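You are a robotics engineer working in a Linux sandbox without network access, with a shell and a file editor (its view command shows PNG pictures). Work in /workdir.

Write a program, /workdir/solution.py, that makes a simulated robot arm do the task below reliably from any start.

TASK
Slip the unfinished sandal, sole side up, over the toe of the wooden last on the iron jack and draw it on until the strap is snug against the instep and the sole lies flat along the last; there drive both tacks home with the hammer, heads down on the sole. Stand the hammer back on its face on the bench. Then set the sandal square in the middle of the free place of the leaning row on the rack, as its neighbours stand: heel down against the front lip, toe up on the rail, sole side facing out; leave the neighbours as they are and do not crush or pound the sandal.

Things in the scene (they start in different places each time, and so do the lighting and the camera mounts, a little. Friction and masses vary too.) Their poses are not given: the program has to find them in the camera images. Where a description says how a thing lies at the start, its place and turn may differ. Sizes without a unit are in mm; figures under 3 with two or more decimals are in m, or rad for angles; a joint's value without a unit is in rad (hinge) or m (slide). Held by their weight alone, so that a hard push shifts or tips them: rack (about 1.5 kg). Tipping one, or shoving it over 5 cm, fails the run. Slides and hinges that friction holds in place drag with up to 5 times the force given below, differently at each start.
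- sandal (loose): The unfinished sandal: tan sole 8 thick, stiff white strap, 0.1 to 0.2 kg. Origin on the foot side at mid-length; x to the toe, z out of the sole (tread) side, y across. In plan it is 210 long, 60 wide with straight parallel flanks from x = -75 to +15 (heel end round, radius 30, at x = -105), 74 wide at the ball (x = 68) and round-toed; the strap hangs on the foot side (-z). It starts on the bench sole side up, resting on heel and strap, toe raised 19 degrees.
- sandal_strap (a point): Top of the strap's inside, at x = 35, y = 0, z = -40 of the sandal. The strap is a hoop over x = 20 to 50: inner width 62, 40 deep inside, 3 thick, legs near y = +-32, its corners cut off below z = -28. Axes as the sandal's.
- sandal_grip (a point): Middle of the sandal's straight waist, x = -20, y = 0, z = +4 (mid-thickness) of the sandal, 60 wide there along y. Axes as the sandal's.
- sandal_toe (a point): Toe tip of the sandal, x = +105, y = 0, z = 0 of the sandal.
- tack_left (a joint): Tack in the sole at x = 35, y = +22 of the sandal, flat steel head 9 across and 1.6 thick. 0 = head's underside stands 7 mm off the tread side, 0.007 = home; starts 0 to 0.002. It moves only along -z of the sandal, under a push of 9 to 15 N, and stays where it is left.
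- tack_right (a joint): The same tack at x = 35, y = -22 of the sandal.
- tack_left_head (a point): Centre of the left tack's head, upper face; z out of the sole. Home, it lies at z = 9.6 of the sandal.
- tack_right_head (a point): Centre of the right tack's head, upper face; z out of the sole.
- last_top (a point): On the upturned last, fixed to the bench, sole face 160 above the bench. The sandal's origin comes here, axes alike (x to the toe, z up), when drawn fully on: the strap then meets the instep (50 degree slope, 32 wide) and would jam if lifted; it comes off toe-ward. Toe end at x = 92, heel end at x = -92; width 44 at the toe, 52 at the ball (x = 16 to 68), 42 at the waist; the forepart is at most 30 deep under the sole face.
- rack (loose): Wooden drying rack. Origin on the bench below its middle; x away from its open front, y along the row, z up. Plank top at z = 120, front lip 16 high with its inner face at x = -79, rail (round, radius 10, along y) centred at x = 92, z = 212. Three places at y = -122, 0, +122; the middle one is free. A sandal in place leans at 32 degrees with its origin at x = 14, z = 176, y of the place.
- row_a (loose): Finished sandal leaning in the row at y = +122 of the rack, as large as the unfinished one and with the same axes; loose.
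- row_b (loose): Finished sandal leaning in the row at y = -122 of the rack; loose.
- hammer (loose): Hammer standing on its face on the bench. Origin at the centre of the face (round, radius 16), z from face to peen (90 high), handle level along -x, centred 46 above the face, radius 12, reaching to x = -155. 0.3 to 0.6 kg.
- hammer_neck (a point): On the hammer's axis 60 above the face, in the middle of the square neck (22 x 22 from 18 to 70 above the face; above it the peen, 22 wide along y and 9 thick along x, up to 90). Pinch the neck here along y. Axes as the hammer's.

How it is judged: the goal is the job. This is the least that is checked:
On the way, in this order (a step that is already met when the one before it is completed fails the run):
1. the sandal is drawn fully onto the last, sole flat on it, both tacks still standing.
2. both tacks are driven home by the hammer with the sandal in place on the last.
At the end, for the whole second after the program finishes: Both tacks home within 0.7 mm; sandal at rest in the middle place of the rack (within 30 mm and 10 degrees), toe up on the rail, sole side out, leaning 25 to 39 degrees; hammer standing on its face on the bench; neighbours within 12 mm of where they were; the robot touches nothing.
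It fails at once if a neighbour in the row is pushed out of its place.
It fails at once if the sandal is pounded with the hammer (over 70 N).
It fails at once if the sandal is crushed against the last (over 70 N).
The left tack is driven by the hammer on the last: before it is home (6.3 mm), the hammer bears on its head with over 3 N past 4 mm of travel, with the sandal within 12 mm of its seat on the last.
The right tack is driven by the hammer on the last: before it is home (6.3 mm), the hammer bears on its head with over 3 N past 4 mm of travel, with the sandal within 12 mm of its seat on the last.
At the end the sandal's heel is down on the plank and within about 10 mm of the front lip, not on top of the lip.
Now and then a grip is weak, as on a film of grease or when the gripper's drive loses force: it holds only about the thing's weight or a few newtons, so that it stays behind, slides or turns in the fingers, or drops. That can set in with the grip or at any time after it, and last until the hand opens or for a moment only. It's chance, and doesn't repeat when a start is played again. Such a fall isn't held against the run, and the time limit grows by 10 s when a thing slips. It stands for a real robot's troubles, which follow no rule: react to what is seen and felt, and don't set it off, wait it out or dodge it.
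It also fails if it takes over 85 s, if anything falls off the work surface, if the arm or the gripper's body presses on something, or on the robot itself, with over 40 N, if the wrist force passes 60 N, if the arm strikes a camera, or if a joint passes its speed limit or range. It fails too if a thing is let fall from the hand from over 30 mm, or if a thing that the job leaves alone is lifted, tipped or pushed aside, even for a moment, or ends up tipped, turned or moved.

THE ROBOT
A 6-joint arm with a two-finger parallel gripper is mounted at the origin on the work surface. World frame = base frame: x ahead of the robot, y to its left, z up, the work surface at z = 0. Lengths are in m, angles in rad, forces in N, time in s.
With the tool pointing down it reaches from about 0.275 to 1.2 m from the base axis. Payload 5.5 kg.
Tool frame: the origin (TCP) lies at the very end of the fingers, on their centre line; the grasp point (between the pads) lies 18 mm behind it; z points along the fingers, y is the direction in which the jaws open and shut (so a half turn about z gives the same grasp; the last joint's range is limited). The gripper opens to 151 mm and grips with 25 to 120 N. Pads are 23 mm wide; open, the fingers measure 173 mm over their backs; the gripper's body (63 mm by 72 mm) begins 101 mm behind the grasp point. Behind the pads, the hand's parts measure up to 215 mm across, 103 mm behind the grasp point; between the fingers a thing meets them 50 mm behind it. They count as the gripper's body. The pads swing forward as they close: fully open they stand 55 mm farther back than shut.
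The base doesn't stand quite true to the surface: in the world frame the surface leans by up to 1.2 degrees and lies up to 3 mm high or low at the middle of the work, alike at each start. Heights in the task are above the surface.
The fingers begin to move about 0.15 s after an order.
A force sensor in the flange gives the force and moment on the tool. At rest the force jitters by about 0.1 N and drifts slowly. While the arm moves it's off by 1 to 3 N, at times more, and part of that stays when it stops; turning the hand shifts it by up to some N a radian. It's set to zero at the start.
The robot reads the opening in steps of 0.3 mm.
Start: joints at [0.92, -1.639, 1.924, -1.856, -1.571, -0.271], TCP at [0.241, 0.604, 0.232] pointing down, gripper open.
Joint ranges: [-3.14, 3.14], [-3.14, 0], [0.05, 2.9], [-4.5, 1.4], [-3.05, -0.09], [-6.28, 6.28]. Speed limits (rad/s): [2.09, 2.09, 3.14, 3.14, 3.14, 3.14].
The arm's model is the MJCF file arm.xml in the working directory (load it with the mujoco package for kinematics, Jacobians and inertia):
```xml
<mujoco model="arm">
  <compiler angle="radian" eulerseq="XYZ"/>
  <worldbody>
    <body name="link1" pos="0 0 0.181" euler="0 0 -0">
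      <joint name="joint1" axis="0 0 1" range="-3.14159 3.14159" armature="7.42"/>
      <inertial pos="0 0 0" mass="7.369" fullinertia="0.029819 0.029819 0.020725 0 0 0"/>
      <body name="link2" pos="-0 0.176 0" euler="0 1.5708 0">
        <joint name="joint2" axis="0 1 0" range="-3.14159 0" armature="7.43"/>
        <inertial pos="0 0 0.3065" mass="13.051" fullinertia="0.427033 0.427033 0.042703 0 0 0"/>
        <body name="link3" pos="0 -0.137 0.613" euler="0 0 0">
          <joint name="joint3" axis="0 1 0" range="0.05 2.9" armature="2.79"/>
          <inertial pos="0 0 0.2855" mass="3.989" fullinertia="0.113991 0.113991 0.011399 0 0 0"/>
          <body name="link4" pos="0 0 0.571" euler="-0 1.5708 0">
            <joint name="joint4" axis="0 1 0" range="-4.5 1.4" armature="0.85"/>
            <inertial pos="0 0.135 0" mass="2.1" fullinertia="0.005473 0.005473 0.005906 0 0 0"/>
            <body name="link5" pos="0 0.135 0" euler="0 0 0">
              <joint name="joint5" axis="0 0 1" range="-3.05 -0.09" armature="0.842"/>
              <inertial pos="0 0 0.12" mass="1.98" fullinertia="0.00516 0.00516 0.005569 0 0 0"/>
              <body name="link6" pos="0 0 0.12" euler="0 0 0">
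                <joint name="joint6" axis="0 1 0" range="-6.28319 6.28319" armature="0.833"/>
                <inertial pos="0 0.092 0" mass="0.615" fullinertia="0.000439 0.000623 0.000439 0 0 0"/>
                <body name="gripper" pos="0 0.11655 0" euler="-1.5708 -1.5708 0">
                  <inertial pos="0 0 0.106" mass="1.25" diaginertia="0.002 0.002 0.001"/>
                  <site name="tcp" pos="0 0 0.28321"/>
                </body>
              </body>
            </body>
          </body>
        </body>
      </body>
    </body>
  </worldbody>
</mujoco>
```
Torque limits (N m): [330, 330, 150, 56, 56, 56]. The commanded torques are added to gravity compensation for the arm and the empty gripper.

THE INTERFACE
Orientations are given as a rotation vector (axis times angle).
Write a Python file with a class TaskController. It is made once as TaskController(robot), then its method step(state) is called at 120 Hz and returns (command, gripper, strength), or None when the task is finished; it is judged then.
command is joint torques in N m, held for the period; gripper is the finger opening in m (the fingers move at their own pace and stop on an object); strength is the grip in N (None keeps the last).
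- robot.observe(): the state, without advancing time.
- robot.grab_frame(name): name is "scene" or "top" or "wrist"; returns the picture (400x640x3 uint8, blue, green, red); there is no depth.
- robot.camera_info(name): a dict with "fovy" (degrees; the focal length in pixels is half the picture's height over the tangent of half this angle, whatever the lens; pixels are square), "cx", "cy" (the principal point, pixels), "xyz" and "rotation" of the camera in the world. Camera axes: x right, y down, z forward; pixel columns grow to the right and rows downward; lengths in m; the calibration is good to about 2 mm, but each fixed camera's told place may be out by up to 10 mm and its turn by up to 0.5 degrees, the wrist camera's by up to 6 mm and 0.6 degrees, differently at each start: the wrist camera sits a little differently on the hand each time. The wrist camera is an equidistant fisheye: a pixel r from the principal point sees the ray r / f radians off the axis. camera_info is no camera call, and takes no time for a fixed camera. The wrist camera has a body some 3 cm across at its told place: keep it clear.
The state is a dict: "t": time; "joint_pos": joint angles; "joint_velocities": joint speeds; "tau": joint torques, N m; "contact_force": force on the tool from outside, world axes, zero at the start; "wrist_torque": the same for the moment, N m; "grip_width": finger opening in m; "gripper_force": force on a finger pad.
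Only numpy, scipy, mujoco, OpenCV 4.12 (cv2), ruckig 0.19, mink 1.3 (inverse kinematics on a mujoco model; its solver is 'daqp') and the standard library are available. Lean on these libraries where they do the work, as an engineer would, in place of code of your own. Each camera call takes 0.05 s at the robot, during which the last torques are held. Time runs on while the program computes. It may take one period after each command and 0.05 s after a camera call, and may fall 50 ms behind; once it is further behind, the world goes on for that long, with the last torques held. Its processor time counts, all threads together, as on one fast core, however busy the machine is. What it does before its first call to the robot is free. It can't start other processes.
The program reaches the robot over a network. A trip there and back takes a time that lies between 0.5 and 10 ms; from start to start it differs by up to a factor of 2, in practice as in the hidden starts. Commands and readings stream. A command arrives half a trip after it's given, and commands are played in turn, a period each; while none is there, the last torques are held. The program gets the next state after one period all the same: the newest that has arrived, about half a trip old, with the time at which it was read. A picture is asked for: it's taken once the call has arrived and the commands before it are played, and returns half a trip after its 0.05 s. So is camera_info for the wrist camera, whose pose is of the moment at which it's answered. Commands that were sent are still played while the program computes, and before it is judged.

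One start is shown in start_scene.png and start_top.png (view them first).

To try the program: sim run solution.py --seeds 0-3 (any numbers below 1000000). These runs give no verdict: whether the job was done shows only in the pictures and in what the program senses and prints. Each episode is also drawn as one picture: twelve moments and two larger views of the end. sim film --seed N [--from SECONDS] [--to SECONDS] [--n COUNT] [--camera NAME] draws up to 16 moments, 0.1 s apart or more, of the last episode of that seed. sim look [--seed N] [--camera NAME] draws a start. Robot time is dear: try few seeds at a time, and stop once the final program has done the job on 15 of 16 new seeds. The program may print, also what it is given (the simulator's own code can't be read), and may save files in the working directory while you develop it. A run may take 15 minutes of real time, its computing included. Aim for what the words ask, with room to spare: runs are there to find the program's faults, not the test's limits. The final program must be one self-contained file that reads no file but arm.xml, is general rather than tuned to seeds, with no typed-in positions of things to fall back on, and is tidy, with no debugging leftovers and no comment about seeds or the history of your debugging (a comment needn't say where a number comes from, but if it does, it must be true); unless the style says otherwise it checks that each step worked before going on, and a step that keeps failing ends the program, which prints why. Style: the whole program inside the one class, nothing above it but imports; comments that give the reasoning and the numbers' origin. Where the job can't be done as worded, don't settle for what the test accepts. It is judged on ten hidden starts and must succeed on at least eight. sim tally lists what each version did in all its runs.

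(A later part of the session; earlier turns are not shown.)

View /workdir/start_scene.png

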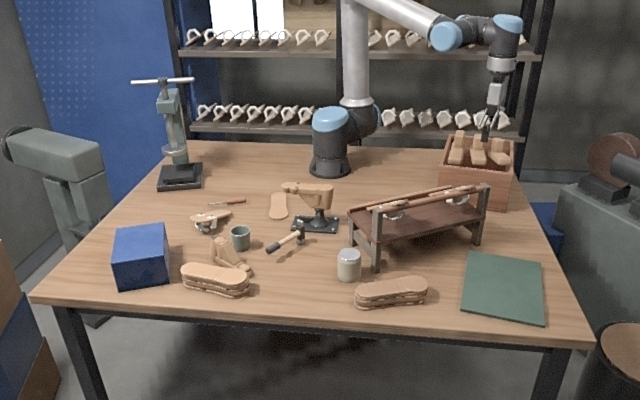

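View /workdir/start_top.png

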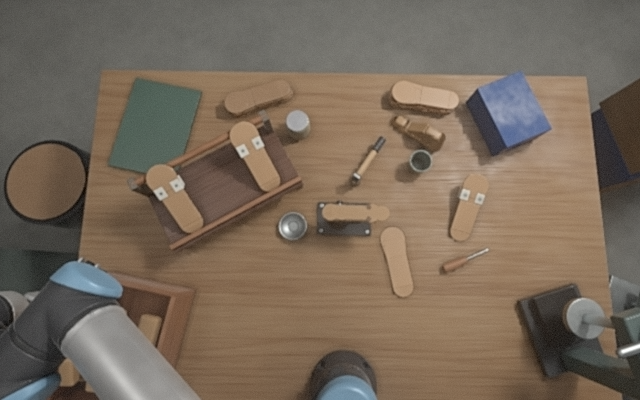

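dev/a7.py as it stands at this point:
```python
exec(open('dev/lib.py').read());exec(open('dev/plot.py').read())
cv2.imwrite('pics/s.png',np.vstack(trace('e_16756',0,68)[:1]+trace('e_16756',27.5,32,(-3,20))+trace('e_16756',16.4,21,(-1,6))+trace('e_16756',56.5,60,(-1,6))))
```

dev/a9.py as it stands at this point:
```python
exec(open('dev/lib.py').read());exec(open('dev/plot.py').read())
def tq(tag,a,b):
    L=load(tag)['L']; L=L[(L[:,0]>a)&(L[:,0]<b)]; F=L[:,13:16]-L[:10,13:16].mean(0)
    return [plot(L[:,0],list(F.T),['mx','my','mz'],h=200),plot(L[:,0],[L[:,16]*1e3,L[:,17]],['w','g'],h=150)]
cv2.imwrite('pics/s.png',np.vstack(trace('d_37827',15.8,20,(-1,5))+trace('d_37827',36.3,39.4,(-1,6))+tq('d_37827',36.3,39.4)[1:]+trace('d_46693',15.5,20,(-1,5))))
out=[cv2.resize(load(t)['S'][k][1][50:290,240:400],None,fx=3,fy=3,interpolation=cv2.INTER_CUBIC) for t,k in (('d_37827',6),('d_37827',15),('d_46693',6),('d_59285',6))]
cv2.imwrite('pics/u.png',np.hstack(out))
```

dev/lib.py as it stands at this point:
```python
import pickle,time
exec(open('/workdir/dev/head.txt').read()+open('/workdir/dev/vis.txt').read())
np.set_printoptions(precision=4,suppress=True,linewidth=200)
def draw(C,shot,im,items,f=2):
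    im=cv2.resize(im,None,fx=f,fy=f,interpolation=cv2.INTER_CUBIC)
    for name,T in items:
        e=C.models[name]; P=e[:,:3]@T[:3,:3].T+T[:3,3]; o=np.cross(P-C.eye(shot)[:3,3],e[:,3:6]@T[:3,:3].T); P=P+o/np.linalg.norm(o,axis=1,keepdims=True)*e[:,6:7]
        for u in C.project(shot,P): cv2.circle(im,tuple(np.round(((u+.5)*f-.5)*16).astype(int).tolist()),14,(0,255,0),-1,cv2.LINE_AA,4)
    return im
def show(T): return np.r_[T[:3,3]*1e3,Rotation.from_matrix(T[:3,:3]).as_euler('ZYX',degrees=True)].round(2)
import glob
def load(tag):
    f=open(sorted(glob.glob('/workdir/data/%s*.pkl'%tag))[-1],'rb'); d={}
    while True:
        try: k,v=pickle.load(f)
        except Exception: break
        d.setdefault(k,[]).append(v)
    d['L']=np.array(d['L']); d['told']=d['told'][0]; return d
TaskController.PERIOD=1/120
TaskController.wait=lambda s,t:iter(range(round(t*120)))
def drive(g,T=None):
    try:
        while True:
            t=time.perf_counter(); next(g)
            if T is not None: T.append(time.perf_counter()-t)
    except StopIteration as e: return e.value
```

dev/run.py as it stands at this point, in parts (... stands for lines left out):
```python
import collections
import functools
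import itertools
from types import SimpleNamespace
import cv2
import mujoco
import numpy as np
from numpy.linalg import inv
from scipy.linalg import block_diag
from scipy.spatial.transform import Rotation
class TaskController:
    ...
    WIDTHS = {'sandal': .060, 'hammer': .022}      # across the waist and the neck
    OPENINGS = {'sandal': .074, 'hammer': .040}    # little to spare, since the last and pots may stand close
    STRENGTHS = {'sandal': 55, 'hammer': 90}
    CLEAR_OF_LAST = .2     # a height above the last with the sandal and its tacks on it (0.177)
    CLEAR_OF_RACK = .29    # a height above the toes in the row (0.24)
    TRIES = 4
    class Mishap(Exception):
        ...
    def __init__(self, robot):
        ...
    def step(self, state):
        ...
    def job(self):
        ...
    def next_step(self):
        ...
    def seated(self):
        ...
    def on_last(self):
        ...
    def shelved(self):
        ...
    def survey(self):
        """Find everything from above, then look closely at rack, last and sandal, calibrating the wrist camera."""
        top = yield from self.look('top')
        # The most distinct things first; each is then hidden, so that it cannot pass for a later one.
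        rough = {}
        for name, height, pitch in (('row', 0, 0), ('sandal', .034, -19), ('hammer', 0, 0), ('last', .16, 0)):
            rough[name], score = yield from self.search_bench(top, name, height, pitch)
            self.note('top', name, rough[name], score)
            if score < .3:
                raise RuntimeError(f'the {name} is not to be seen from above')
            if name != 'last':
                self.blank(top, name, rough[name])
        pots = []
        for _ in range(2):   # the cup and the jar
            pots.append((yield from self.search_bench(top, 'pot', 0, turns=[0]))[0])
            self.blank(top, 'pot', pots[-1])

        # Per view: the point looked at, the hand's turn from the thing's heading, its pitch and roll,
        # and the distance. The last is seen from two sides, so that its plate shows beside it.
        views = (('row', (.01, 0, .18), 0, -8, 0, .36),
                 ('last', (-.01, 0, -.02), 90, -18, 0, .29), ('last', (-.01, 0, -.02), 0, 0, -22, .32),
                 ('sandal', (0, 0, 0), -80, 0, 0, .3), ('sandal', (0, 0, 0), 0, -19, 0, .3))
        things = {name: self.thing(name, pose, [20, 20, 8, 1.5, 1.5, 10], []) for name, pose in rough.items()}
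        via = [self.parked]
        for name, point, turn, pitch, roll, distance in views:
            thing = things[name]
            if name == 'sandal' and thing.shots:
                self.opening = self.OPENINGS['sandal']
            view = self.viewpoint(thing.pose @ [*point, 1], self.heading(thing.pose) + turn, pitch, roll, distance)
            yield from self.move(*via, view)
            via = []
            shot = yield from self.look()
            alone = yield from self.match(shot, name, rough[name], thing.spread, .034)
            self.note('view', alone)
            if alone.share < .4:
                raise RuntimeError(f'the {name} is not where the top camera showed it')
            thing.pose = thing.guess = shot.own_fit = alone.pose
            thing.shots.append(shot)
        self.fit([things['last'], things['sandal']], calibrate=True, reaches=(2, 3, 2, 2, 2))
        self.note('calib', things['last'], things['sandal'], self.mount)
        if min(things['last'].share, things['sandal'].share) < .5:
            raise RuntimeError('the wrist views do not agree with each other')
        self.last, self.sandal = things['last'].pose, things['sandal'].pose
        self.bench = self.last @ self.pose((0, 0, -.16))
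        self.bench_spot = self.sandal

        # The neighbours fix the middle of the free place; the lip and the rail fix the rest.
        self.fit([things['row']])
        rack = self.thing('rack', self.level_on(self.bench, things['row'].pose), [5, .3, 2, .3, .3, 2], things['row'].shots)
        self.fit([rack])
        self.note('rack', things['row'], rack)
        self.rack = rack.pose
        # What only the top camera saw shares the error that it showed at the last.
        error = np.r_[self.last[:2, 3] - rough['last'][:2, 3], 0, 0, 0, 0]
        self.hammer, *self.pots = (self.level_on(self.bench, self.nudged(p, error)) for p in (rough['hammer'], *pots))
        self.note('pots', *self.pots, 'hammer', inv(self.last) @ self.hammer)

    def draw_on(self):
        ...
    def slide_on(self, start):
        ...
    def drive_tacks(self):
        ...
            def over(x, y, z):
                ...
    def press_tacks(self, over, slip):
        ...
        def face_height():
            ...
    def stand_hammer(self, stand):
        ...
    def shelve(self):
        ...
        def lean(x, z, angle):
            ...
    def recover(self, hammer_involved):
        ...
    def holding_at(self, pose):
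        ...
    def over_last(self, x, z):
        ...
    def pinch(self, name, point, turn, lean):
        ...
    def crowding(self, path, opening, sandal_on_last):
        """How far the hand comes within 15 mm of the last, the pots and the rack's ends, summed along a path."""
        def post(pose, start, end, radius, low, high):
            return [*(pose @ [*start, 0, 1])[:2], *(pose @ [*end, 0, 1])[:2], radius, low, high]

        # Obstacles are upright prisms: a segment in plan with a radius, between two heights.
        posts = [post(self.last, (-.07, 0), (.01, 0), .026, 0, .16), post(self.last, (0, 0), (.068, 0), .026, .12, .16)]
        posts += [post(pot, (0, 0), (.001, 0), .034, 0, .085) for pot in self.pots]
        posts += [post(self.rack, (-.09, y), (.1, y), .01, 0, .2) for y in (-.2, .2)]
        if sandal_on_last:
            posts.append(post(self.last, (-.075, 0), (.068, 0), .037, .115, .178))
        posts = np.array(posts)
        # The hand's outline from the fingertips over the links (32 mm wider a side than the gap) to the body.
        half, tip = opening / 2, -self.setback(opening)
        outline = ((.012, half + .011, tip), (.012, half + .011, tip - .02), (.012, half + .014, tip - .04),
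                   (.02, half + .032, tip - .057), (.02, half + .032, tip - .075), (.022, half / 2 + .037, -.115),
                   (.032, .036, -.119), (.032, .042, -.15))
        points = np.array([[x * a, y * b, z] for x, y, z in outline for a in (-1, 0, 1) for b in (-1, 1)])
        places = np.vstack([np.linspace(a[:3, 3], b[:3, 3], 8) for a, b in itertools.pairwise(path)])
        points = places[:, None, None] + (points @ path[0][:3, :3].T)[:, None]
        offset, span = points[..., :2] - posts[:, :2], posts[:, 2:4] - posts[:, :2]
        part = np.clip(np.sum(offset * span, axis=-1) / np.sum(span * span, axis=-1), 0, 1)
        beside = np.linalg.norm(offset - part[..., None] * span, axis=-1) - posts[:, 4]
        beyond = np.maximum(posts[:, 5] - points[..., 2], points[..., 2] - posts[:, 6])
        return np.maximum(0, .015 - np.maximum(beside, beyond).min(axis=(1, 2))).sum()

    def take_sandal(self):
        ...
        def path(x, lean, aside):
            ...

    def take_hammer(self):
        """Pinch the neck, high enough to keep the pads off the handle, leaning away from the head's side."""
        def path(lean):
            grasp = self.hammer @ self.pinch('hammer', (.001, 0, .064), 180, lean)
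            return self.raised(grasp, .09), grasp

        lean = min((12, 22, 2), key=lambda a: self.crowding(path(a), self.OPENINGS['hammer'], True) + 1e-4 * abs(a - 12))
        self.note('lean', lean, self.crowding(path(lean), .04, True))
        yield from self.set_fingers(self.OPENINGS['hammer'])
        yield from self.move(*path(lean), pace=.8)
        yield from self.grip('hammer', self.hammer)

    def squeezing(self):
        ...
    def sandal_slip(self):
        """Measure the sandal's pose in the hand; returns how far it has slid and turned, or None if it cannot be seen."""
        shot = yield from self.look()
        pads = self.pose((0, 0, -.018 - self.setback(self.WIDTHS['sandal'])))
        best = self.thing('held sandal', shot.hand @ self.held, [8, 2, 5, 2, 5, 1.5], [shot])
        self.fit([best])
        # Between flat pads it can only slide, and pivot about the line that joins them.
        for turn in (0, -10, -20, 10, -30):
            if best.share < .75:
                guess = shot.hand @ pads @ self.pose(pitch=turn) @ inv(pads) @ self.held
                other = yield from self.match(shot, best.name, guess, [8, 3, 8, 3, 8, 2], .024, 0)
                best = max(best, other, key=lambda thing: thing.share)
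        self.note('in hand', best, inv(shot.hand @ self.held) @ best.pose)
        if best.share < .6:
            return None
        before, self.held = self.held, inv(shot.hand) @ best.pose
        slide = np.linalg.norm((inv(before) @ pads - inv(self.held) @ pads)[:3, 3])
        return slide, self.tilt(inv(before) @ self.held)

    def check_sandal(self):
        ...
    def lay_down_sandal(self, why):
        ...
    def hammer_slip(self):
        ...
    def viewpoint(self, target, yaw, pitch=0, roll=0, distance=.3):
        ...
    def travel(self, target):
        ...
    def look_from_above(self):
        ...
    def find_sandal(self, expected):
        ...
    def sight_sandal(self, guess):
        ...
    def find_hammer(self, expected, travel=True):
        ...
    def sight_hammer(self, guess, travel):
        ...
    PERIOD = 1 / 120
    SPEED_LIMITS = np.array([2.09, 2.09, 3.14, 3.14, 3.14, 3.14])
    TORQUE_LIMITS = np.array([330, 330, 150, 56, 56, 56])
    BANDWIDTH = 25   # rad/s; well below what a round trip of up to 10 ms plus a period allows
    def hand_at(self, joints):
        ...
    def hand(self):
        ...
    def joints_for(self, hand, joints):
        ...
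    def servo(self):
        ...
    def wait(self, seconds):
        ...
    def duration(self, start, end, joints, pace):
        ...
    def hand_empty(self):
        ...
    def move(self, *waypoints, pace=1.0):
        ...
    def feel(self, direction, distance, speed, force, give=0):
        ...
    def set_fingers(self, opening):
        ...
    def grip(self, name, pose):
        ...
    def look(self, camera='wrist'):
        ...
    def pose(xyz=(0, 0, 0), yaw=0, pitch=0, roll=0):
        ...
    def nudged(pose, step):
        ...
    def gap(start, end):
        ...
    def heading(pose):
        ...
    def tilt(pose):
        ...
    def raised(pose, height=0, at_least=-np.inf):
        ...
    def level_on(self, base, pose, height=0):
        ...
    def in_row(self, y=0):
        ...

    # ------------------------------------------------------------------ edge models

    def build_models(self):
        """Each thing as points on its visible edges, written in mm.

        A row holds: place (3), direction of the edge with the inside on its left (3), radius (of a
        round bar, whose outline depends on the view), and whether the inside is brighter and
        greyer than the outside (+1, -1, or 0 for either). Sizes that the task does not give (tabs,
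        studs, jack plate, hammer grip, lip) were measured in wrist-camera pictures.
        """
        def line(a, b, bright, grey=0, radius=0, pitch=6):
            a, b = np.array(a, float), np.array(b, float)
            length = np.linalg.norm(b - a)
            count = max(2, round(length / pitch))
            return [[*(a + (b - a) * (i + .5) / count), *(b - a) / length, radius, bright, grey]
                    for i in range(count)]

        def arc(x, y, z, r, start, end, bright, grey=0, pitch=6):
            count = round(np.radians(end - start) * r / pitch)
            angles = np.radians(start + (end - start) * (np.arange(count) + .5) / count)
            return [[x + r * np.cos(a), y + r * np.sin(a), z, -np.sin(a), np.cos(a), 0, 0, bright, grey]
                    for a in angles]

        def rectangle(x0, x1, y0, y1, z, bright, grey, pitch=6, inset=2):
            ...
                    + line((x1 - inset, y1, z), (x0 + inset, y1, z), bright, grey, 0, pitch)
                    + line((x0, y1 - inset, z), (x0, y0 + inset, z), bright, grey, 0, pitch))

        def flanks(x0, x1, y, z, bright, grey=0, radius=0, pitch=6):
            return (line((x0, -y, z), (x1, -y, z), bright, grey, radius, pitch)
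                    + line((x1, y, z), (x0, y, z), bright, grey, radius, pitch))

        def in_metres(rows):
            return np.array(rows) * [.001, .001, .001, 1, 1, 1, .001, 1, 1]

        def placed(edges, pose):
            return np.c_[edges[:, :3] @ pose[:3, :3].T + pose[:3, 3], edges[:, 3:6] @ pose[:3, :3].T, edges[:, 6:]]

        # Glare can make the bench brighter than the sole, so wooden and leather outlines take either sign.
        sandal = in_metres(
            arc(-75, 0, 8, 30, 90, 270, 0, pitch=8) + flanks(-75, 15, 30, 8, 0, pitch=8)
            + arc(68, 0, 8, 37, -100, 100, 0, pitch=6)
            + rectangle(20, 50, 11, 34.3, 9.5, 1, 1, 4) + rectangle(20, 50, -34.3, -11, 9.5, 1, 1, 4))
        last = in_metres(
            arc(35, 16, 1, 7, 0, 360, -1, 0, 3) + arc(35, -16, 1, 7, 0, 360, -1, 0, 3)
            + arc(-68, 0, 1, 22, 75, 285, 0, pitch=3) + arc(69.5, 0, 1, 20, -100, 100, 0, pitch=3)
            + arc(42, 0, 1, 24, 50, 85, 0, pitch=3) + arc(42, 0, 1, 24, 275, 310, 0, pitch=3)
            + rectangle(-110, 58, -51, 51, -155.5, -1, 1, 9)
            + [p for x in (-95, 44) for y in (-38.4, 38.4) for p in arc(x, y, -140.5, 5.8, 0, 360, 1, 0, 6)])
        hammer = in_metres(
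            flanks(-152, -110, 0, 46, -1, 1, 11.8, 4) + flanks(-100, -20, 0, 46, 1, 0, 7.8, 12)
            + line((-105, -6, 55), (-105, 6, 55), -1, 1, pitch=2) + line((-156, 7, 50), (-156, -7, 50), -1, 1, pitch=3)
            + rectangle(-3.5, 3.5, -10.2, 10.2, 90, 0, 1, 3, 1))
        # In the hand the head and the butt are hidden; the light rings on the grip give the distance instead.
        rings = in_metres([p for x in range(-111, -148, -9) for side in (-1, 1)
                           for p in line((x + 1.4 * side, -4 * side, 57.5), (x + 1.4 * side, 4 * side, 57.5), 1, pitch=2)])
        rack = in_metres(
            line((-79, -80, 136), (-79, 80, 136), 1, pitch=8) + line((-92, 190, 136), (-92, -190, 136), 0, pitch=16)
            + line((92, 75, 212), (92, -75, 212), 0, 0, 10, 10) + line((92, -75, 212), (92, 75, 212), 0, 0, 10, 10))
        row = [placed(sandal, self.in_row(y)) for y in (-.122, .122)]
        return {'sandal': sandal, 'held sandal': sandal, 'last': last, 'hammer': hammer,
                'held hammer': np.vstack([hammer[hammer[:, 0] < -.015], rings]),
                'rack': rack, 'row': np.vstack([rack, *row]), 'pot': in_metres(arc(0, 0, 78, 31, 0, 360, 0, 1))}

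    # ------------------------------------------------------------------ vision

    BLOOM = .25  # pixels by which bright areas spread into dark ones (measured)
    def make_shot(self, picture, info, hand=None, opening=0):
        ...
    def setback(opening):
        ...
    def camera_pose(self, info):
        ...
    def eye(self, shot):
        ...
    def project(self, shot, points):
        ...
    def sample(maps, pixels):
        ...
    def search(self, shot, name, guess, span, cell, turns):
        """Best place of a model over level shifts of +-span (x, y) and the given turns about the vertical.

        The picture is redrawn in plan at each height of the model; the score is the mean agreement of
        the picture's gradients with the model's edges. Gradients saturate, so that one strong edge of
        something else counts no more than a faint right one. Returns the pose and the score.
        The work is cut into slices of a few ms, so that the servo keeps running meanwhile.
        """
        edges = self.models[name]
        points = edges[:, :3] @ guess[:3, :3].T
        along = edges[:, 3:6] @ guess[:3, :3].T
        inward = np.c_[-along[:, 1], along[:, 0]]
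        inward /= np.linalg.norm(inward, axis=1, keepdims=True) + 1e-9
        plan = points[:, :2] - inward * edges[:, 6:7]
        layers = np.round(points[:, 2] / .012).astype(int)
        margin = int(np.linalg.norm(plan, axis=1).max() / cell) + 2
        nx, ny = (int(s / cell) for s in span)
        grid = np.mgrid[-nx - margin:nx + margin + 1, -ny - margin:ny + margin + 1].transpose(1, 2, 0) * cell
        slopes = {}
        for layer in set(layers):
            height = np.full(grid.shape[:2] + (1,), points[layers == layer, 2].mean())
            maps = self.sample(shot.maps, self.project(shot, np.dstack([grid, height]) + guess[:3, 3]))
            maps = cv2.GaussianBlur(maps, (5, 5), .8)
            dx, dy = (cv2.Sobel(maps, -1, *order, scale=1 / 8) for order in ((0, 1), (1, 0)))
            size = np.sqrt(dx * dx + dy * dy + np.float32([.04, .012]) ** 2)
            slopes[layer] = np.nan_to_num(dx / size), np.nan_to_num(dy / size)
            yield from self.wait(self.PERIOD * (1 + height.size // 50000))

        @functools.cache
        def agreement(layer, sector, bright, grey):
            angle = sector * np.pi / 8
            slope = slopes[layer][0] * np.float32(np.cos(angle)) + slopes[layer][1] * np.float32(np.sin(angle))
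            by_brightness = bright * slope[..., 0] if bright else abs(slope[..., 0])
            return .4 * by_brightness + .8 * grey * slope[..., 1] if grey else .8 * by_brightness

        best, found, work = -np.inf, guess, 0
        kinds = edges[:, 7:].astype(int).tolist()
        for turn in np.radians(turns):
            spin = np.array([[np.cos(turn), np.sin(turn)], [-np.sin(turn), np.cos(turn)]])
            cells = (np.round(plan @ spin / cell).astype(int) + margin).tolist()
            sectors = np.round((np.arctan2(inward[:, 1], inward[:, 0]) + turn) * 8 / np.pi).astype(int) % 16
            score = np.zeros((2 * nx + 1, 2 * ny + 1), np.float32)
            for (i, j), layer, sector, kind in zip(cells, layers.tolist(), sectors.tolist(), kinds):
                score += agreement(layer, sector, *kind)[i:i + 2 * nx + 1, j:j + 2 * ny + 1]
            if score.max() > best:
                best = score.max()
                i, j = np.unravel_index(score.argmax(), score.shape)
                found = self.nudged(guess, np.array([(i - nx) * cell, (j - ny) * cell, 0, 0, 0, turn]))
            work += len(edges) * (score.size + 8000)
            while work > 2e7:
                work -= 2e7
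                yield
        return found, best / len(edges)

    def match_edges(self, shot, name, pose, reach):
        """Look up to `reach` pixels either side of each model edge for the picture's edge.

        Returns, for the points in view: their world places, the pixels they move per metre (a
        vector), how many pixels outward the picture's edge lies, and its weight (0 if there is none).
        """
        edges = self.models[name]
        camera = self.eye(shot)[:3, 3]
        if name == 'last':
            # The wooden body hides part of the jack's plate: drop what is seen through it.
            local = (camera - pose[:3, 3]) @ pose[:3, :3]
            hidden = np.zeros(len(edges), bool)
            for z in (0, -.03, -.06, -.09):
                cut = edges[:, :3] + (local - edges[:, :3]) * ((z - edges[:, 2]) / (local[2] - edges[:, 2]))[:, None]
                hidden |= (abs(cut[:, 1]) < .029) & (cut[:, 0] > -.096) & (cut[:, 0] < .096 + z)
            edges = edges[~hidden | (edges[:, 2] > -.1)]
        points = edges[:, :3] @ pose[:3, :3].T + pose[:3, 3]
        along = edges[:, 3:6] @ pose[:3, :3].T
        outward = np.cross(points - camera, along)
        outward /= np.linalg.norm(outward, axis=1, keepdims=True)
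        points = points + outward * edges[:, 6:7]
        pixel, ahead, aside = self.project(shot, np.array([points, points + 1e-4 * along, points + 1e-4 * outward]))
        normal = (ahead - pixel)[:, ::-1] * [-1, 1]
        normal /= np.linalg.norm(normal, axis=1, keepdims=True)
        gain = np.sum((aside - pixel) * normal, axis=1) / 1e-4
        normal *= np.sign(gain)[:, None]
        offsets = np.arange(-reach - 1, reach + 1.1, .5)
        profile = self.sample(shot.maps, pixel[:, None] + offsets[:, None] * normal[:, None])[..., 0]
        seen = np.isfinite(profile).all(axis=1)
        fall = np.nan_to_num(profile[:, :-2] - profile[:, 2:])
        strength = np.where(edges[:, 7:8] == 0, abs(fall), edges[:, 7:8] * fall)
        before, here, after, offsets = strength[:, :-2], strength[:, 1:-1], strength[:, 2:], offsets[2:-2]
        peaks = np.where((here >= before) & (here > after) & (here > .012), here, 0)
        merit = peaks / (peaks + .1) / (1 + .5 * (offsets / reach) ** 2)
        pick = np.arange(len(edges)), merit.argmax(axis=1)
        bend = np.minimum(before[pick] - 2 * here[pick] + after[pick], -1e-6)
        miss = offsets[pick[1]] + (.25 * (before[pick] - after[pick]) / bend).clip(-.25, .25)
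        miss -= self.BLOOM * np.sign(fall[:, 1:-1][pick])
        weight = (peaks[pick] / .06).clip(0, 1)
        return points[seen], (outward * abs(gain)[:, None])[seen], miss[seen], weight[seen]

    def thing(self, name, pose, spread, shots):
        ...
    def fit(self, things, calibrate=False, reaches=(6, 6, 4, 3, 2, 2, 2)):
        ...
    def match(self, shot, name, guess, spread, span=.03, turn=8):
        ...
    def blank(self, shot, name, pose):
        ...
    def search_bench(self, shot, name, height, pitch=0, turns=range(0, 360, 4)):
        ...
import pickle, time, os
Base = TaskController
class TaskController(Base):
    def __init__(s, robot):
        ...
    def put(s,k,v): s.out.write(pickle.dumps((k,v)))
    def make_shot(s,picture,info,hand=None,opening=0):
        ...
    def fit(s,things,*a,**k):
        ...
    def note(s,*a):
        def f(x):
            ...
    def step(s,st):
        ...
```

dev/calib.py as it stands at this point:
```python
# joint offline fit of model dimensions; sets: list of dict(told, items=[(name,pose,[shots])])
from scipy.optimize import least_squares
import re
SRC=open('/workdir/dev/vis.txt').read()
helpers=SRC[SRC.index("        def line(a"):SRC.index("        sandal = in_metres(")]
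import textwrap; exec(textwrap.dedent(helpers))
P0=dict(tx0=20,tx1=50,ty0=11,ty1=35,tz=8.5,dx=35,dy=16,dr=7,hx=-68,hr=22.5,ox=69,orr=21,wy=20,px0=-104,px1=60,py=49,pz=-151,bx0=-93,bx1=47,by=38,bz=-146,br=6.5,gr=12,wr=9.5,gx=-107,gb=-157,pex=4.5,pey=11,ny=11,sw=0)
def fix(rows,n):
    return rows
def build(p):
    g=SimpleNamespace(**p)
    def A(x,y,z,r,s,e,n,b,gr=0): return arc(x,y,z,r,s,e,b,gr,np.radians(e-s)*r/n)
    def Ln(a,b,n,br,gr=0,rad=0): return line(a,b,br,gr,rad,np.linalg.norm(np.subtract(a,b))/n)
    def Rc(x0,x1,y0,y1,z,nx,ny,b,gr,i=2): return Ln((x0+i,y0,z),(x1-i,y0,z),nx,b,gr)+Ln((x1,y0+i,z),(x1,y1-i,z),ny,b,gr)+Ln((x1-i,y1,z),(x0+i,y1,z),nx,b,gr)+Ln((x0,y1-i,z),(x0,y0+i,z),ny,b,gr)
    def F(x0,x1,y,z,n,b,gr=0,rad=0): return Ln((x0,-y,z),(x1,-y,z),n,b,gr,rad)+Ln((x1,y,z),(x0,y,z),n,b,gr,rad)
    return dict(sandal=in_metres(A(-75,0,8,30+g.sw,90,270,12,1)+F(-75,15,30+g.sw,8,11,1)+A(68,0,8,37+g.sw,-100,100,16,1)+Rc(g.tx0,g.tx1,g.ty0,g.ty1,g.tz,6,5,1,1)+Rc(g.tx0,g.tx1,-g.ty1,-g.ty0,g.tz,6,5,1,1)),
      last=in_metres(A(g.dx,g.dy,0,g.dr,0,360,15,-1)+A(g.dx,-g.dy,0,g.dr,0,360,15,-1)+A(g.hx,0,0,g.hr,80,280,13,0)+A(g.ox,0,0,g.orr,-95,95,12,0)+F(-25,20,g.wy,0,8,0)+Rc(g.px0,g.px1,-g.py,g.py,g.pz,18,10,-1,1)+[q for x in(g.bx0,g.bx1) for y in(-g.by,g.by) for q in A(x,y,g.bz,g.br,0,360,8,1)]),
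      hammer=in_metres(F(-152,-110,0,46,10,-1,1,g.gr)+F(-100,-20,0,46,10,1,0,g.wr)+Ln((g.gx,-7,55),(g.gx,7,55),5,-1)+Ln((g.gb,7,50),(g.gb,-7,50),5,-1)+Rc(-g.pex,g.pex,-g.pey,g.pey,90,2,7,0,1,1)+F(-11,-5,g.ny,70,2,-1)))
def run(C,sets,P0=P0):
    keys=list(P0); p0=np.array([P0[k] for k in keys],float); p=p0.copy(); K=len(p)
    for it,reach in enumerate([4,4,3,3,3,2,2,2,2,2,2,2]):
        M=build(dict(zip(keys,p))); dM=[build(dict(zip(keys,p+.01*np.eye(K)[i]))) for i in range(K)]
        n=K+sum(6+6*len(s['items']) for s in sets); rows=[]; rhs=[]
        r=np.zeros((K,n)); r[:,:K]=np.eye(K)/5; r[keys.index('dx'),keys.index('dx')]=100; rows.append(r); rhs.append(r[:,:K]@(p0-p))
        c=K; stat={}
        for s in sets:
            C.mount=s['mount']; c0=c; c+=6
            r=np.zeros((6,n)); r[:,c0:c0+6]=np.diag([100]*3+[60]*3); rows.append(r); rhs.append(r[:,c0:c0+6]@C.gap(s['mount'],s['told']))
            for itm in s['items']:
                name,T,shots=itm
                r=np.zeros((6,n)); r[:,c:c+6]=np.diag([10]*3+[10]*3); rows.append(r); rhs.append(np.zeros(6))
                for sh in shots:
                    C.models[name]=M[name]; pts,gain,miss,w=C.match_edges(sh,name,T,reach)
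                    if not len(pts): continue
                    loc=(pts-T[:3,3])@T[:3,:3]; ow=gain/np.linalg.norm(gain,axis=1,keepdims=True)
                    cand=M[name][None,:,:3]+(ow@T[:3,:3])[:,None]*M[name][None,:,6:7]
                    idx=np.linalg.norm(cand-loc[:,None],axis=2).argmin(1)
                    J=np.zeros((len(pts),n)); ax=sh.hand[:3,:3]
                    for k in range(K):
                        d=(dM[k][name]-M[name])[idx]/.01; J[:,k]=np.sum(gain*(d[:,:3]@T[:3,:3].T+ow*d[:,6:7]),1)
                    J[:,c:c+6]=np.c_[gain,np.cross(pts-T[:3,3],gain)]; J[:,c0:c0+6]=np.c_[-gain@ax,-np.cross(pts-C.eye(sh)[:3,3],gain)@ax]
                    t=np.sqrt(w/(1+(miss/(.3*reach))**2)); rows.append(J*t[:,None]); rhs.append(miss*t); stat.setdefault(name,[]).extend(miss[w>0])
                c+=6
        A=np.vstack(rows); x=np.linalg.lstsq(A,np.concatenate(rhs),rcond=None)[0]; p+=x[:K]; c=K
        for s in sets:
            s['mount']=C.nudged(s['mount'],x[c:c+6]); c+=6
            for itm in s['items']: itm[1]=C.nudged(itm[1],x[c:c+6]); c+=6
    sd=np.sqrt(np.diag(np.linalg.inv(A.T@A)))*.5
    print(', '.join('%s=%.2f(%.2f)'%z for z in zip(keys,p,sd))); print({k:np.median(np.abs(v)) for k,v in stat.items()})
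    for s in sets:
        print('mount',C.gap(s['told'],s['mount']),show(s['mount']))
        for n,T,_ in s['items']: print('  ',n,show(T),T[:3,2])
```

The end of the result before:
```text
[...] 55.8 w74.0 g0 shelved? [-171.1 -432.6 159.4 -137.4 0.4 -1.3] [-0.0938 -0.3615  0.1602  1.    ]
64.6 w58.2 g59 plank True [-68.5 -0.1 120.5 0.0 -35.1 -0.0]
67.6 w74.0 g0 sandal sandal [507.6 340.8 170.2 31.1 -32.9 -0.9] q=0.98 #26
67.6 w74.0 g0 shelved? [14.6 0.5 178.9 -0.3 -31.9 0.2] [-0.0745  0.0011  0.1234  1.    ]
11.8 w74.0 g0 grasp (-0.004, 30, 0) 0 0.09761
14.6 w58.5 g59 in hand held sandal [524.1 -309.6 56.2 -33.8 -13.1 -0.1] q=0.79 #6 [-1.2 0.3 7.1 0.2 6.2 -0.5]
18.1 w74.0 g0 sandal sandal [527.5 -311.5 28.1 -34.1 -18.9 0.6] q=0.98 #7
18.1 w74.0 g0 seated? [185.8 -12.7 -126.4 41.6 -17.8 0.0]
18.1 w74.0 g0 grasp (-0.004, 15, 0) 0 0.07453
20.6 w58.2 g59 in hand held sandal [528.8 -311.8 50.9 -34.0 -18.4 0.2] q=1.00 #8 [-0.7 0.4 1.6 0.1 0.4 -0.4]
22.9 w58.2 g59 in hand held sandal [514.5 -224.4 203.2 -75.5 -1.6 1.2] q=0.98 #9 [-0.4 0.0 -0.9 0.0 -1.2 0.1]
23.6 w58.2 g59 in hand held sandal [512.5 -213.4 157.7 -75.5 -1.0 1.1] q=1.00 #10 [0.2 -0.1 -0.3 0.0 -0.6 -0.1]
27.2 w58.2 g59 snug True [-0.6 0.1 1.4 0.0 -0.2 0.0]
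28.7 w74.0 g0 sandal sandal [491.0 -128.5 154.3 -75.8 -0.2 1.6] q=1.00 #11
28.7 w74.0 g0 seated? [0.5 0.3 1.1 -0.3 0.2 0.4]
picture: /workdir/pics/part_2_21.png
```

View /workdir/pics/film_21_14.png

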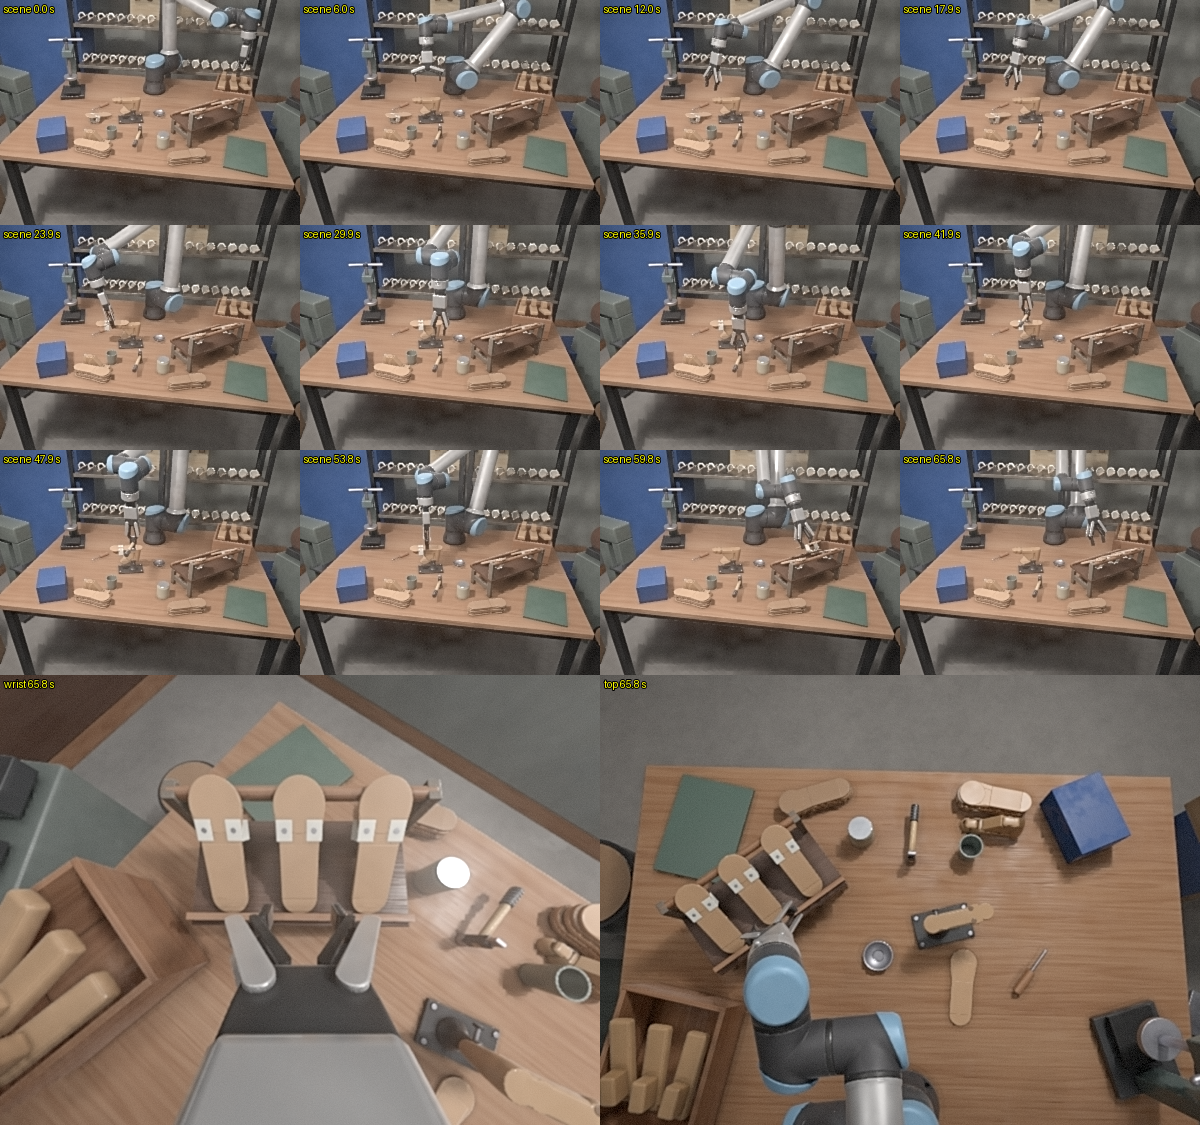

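```bash
cd /workdir; cat > dev/shots.py <<'E'
exec(open('dev/lib.py').read()); import sys
C=TaskController(); C.models=C.build_models(); out=[]
for a in sys.argv[1:]:
    tag,k=a.split(':'); k=int(k); d=load(tag); S=d['S'][k]; F=[t for f in d['F'] for t in f if t[2]==[k]]
    C.mount=F[0][4] if F else d['told']; sh=C.make_shot(*S[1:]); im=S[1].copy(); im[np.isnan(sh.maps[...,0])]=im[np.isnan(sh.maps[...,0])]*.7
    F=[max(F,key=lambda t:t[3])] if F else []
    im=draw(C,sh,im,[(f[0],f[1]) for f in F],2); out.append(im[:700,340:940] if S[3] is not None else im[:700,400:1000])
while len(out)%3: out.append(out[0]*0)
cv2.imwrite('pics/u.png',np.vstack([np.hstack(out[i:i+3]) for i in range(0,len(out),3)]))
E
python3 dev/shots.py f_24799:6 f_24799:8 f_24799:13 f_24799:17 f_37281:10 f_37281:1
```

View /workdir/pics/u.png

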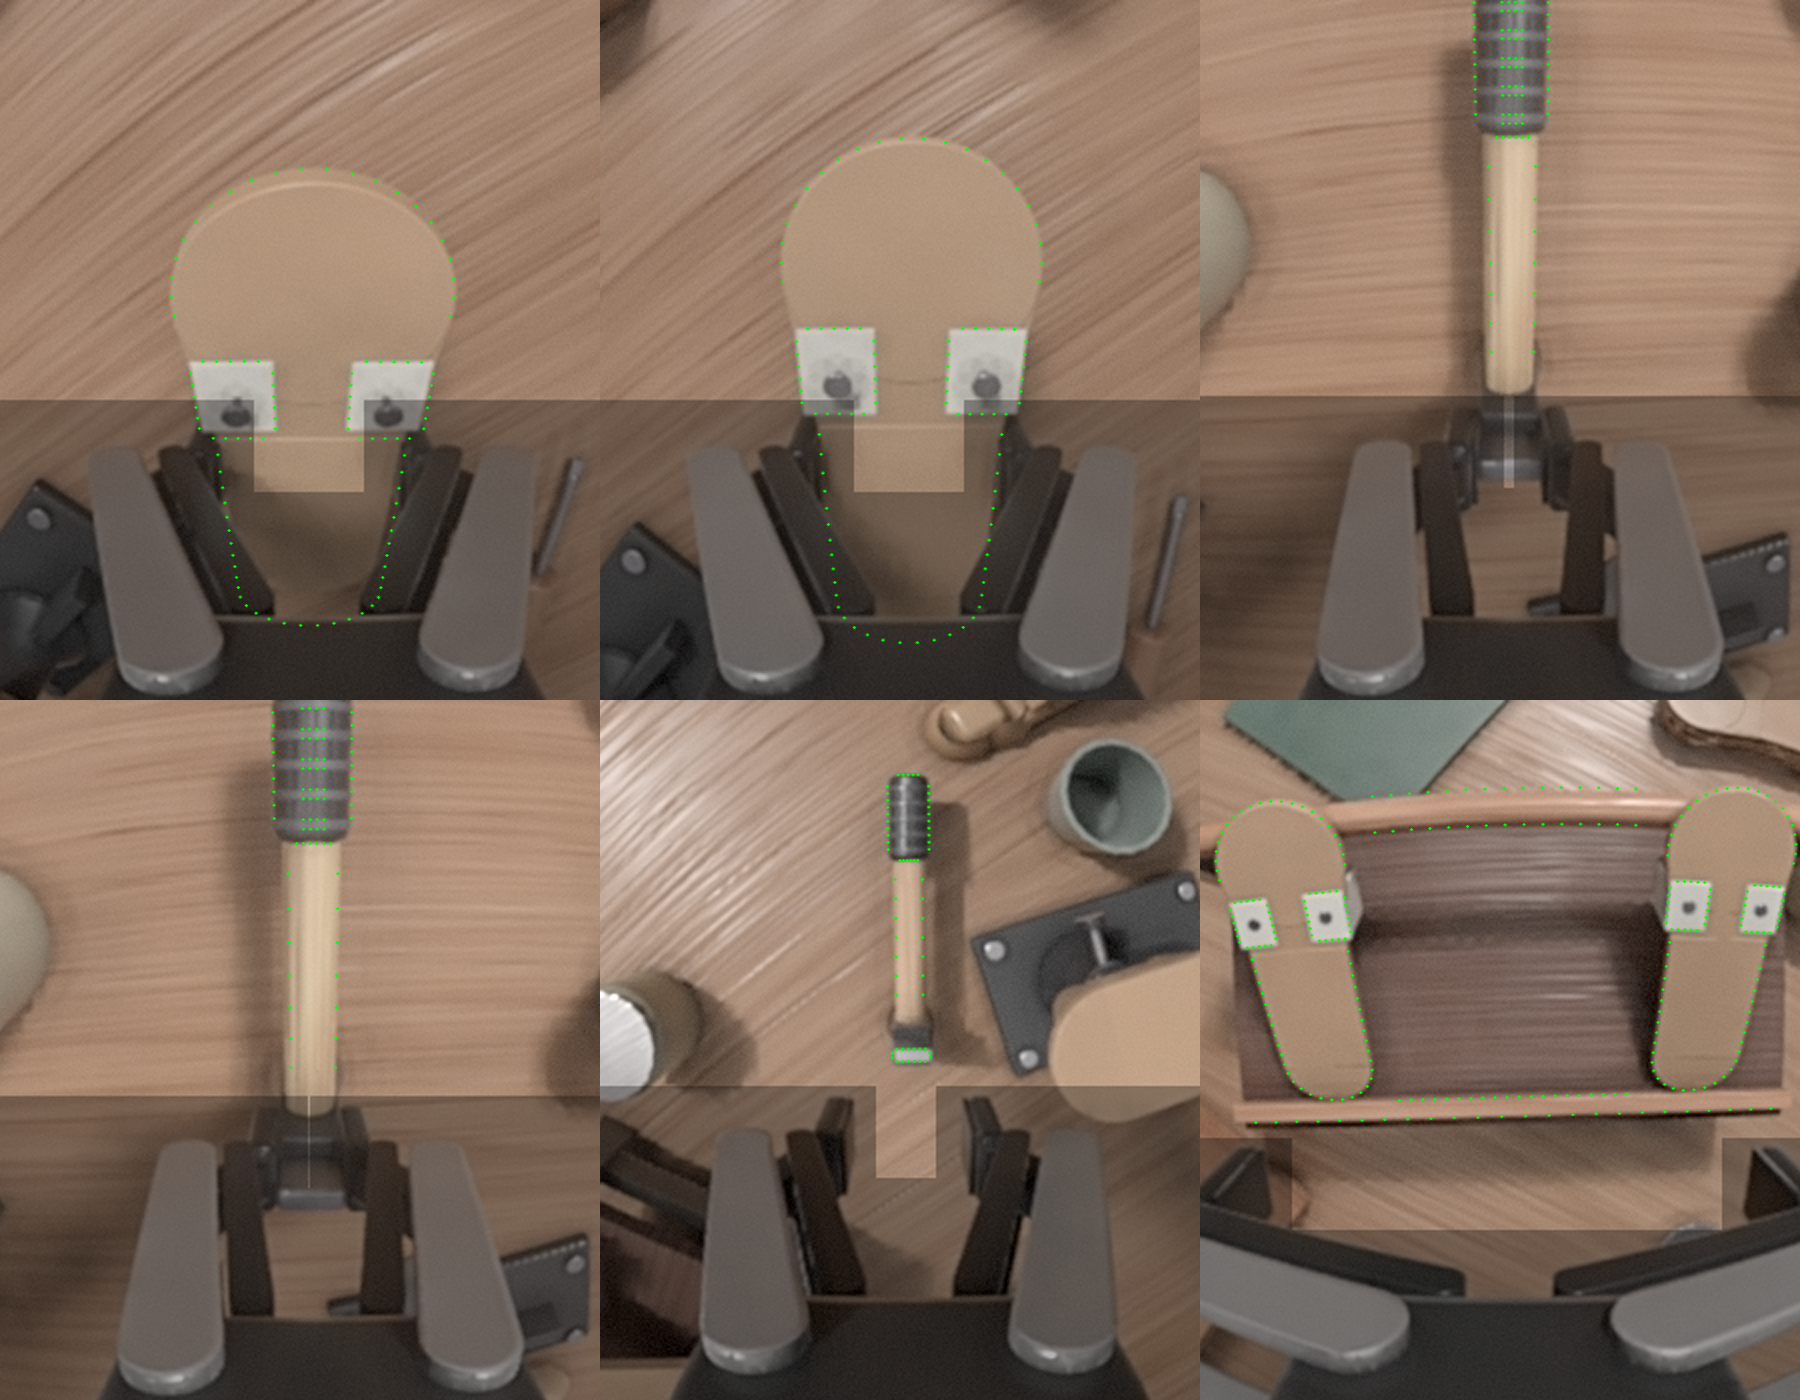

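```bash
cd /workdir; python3 - <<'E'
s=open('dev/vis.txt').read()
s=s.replace('''        round bar, whose outline depends on the view), and whether the inside is brighter and
        greyer than the outside (+1, -1, or 0 for either). Sizes that the task does not give (tabs,
        studs, jack plate, hammer grip, lip) were measured in wrist-camera pictures.''','''        round bar, whose outline depends on the view), whether the inside is brighter and greyer
        than the outside (+1, -1, or 0 for either), and half the height of a side face (3), whose
        upper or lower edge makes the outline. Sizes that the task does not give (tabs, bevels,
        studs, jack plate, hammer grip, lip, pots) were measured in camera pictures.''')
s=s.replace("def arc(x, y, z, r, start, end, bright, grey=0, pitch=6):","def arc(x, y, z, r, start, end, bright, grey=0, pitch=6, radius=0):").replace("np.cos(a), 0, 0, bright, grey]","np.cos(a), 0, radius, bright, grey]")
s=s.replace('''        def in_metres(rows):
            return np.array(rows) * [.001, .001, .001, 1, 1, 1, .001, 1, 1]
''','''        def in_metres(rows, side=0):
            return np.array([[*row, 0, 0, side / 2] for row in rows]) / [1e3, 1e3, 1e3, 1, 1, 1, 1e3, 1, 1, 1e3, 1e3, 1e3]
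''')
s=s.replace('''            return np.c_[edges[:, :3] @ pose[:3, :3].T + pose[:3, 3], edges[:, 3:6] @ pose[:3, :3].T, edges[:, 6:]]''','''            turn = pose[:3, :3].T
            return np.c_[edges[:, :3] @ turn + pose[:3, 3], edges[:, 3:6] @ turn, edges[:, 6:9], edges[:, 9:] @ turn]''')
a=s.index("        sandal = in_metres("); b=s.index("        hammer = in_metres(")
s=s[:a]+'''        # The sole's rim is a 5 mm side face between bevels of 1.5 mm.
        sole = in_metres(arc(-75, 0, 4, 28.5, 90, 270, 0, 0, 8, 1.5) + flanks(-75, 15, 28.5, 4, 0, 0, 1.5, 8)
                         + arc(68, 0, 4, 35.5, -100, 100, 0, 0, 6, 1.5), side=5)
        tabs = in_metres(rectangle(20, 50, 11, 34.3, 8.3, 1, 1, 4) + rectangle(20, 50, -34.3, -11, 8.3, 1, 1, 4))
        sandal = np.vstack([sole, tabs])
        last = in_metres(
            arc(35, 16, 0, 7, 0, 360, -1, 0, 3) + arc(35, -16, 0, 7, 0, 360, -1, 0, 3)
            + arc(-68, 0, 0, 22, 75, 285, 0, 0, 3) + arc(69.5, 0, 0, 20, -100, 100, 0, 0, 3)
            + arc(42, 0, 0, 24, 50, 85, 0, 0, 3) + arc(42, 0, 0, 24, 275, 310, 0, 0, 3)
            + rectangle(-109, 59, -51, 51, -156.5, -1, 1, 9)
            + [p for x in (-94.5, 44.5) for y in (-38.4, 38.4) for p in arc(x, y, -141.5, 5.8, 0, 360, 1)])
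'''+s[b:]
s=s.replace("kinds = edges[:, 7:].astype","kinds = edges[:, 7:9].astype")
s=s.replace("        points = points + outward * edges[:, 6:7]\n","        side = edges[:, 9:] @ pose[:3, :3].T\n        points += outward * edges[:, 6:7] + side * np.sign(np.sum(side * outward, axis=1, keepdims=True))\n")
s=s.replace("'sandal': sandal, 'held sandal': sandal,","'sandal': sandal,")
open('dev/vis.txt','w').write(s)
s=open('dev/job.txt').read()
s=s.replace("'held sandal'","'sandal'")
s=s.replace("[5, .3, 2, .3, .3, 2]","[5, .3, .3, .1, .1, 2]").replace("the lip and the rail fix the rest.","the lip, the rail and the bench fix the rest.")
s=s.replace("            posts.append(post(self.last, (-.075, 0), (.068, 0), .037, .115, .178))","""            posts += [post(self.last, (-.075, 0), (.068, 0), .03, .155, .168), post(self.last, (.035, 0), (.068, 0), .037, .115, .175)]""")
s=s.replace("min((12, 22, 2), key=","min((12, 22, 32, 2, -8), key=")
open('dev/job.txt','w').write(s)
E
cat > dev/replay.py <<'E'
exec(open('dev/lib.py').read()); import sys,os
C=TaskController(); C.models=C.build_models()
for f in sorted(sum([glob.glob('data/%s*.pkl'%a) for a in sys.argv[1:]],[])):
    tag=os.path.basename(f)[:-4]; d=load(tag)
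    cal=[x for x in d.get('F',[]) if len(x)==2]
    if not cal: continue
    cal=cal[0]; C.told_mount=d['told']; C.mount=cal[0][4]; W=[C.make_shot(*s[1:]) for s in d['S']]
    th=[C.thing(x[0],x[1],[20,20,8,1.5,1.5,10],[W[k] for k in x[2]]) for x in cal]
    for t in th:
        for s in t.shots: s.own_fit=t.pose
    C.fit(th,True,(3,3,2,2,2,2)); L=th[0].pose
    print(tag,'last',show(L),L[:3,2],'q %.2f %.2f'%(th[0].share,th[1].share),'bench sandal',show(inv(L)@th[1].pose)[2:])
    seen=set()
    for F in d['F'][d['F'].index(cal) if 0 else 0:]:
        x=F[0]
        if len(F)==1 and x[0].endswith('sandal') and x[2][0]>5 and x[2][0] not in seen:
            k=x[2][0]; seen.add(k); held=d['S'][k][4]<.065
            g=th[1].pose if k==6 else x[1]
            if k==6: g=W[6].hand@inv(C.raised(W[6].hand,-.022))@g; g=C.nudged(g,np.r_[-.003*g[:2,0],0,0,0,0])
            t=C.thing('sandal',g,[8,2,5,2,5,1.5] if held else [10,10,4,2,3,5],[W[k]]); C.fit([t])
            if k==6: print('   lift',show(inv(g)@t.pose),'%.2f'%t.share)
            elif not held: print('   rest',k,show(inv(L)@t.pose)[2:],'%.2f'%t.share)
E
python3 dev/replay.py f_ e_16756 d_
```

```text
d_16756 last [ 570.8  -126.43  155.83 -106.51    0.4     1.27] [-0.0232 -0.0004  0.9997] q 0.83 0.99 bench sandal [-126.1    95.2   -18.5     0.07]
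d_37827 last [561.5  -96.82 156.64 -78.47  -0.08   1.4 ] [-0.0243 -0.0036  0.9997] q 0.83 1.00 bench sandal [-125.26   77.89  -18.87    0.62]
   lift [ 4.58  0.39  1.56 -0.33  1.63  0.94] 1.00
   rest 8 [-0.92 -0.14  0.04 -0.98] 0.98
   rest 14 [-0.66 -0.19  0.05 -0.39] 0.99
   rest 17 [ 16.17 111.43 -30.71   1.2 ] 1.00
d_46693 last [ 541.51 -120.85  156.29  -78.67   -0.17    1.36] [-0.0239 -0.0017  0.9997] q 0.92 1.00 bench sandal [-125.52   85.1   -18.85    0.04]
   lift [ 5.44  0.18  5.33 -0.01 -0.21  0.5 ] 1.00
   rest 8 [-0.27 -0.3   0.48  1.08] 1.00
   rest 14 [-0.3  -0.3   0.32  0.23] 0.95
   rest 17 [ 17.46 119.67 -30.83   1.34] 0.99
d_59285 last [ 519.48  -12.02  155.64 -100.87    0.29    1.01] [-0.0184 -0.0017  0.9998] q 0.86 0.96 bench sandal [-125.34  122.24  -18.47   -0.63]
   lift [ 5.02  0.6   5.67 -0.07 -0.48  0.  ] 0.95
   rest 8 [ 0.61 -0.44  0.05 -0.07] 1.00
   rest 14 [ 1.04 -0.37  0.37  0.43] 1.00
   rest 17 [ 17.02 140.33 -31.53   0.31] 1.00
e_16756 last [ 570.86 -126.46  155.83 -106.42    0.42    1.32] [-0.0242 -0.0004  0.9997] q 0.83 1.00 bench sandal [-126.04   95.2   -18.68    0.27]
   lift [ 4.54  0.9  -3.27  0.27  0.13  0.19] 1.00
   rest 9 [ 0.53 -0.08 -0.07 -1.2 ] 0.99
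   rest 16 [ 0.56 -0.1  -0.06 -1.48] 0.99
   rest 23 [ 0.55 -0.11 -0.02 -1.56] 0.99
   rest 26 [ 17.7  137.11 -31.85  -0.21] 1.00
f_24799 last [ 490.62 -128.01  154.01  -75.58   -0.23    1.16] [-0.0206 -0.0011  0.9998] q 0.90 0.99 bench sandal [-124.98   41.79  -18.56   -0.18]
   lift [ 3.28  0.48 -6.18  0.12 -5.22  1.02] 0.82
   rest 7 [-125.63   41.69  -17.66   -0.01] 1.00
   rest 11 [ 1.51 -0.23  0.04  0.79] 1.00
   rest 22 [ 1.44 -0.23  0.19  0.45] 0.99
   rest 25 [ 18.   113.83 -31.65   0.93] 1.00
f_37281 last [ 576.42 -131.86  157.46 -106.36    0.39    1.07] [-0.0199 -0.0012  0.9998] q 0.90 1.00 bench sandal [-125.45   85.15  -18.66   -0.55]
   lift [ 5.2   0.11 -2.61 -0.02 -0.21  0.02] 1.00
   rest 9 [ 1.09 -0.05  0.51 -0.08] 1.00
   rest 16 [ 1.15 -0.03  0.38 -0.32] 1.00
   rest 19 [ 17.41 136.43 -31.58   0.05] 0.98
f_95178 last [530.52 -93.58 157.19 -77.17  -0.28   1.18] [-0.0212  0.0002  0.9998] q 0.82 0.92 bench sandal [-126.68   14.82  -18.39    0.63]
   lift [-0.3  -0.17 -2.44  0.01 -1.76  0.27] 0.49
   rest 9 [0.99 0.23 0.7  1.28] 1.00
   rest 16 [1.03 0.25 0.8  1.25] 0.99
   rest 19 [ 18.74 117.82 -31.62   1.31] 0.99
f_97942 last [547.52 -30.1  156.93 -96.06   0.14   1.19] [-0.0209 -0.0002  0.9998] q 0.90 1.00 bench sandal [-126.85   64.84  -18.74    0.84]
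   lift [ 6.22 -0.21 -2.48  0.04  0.11  0.16] 1.00
   rest 9 [ 0.58 -0.09  0.73 -0.05] 1.00
   rest 16 [ 0.39 -0.1   0.8   0.13] 1.00
   rest 19 [ 17.45 136.11 -31.61   1.01] 1.00
```

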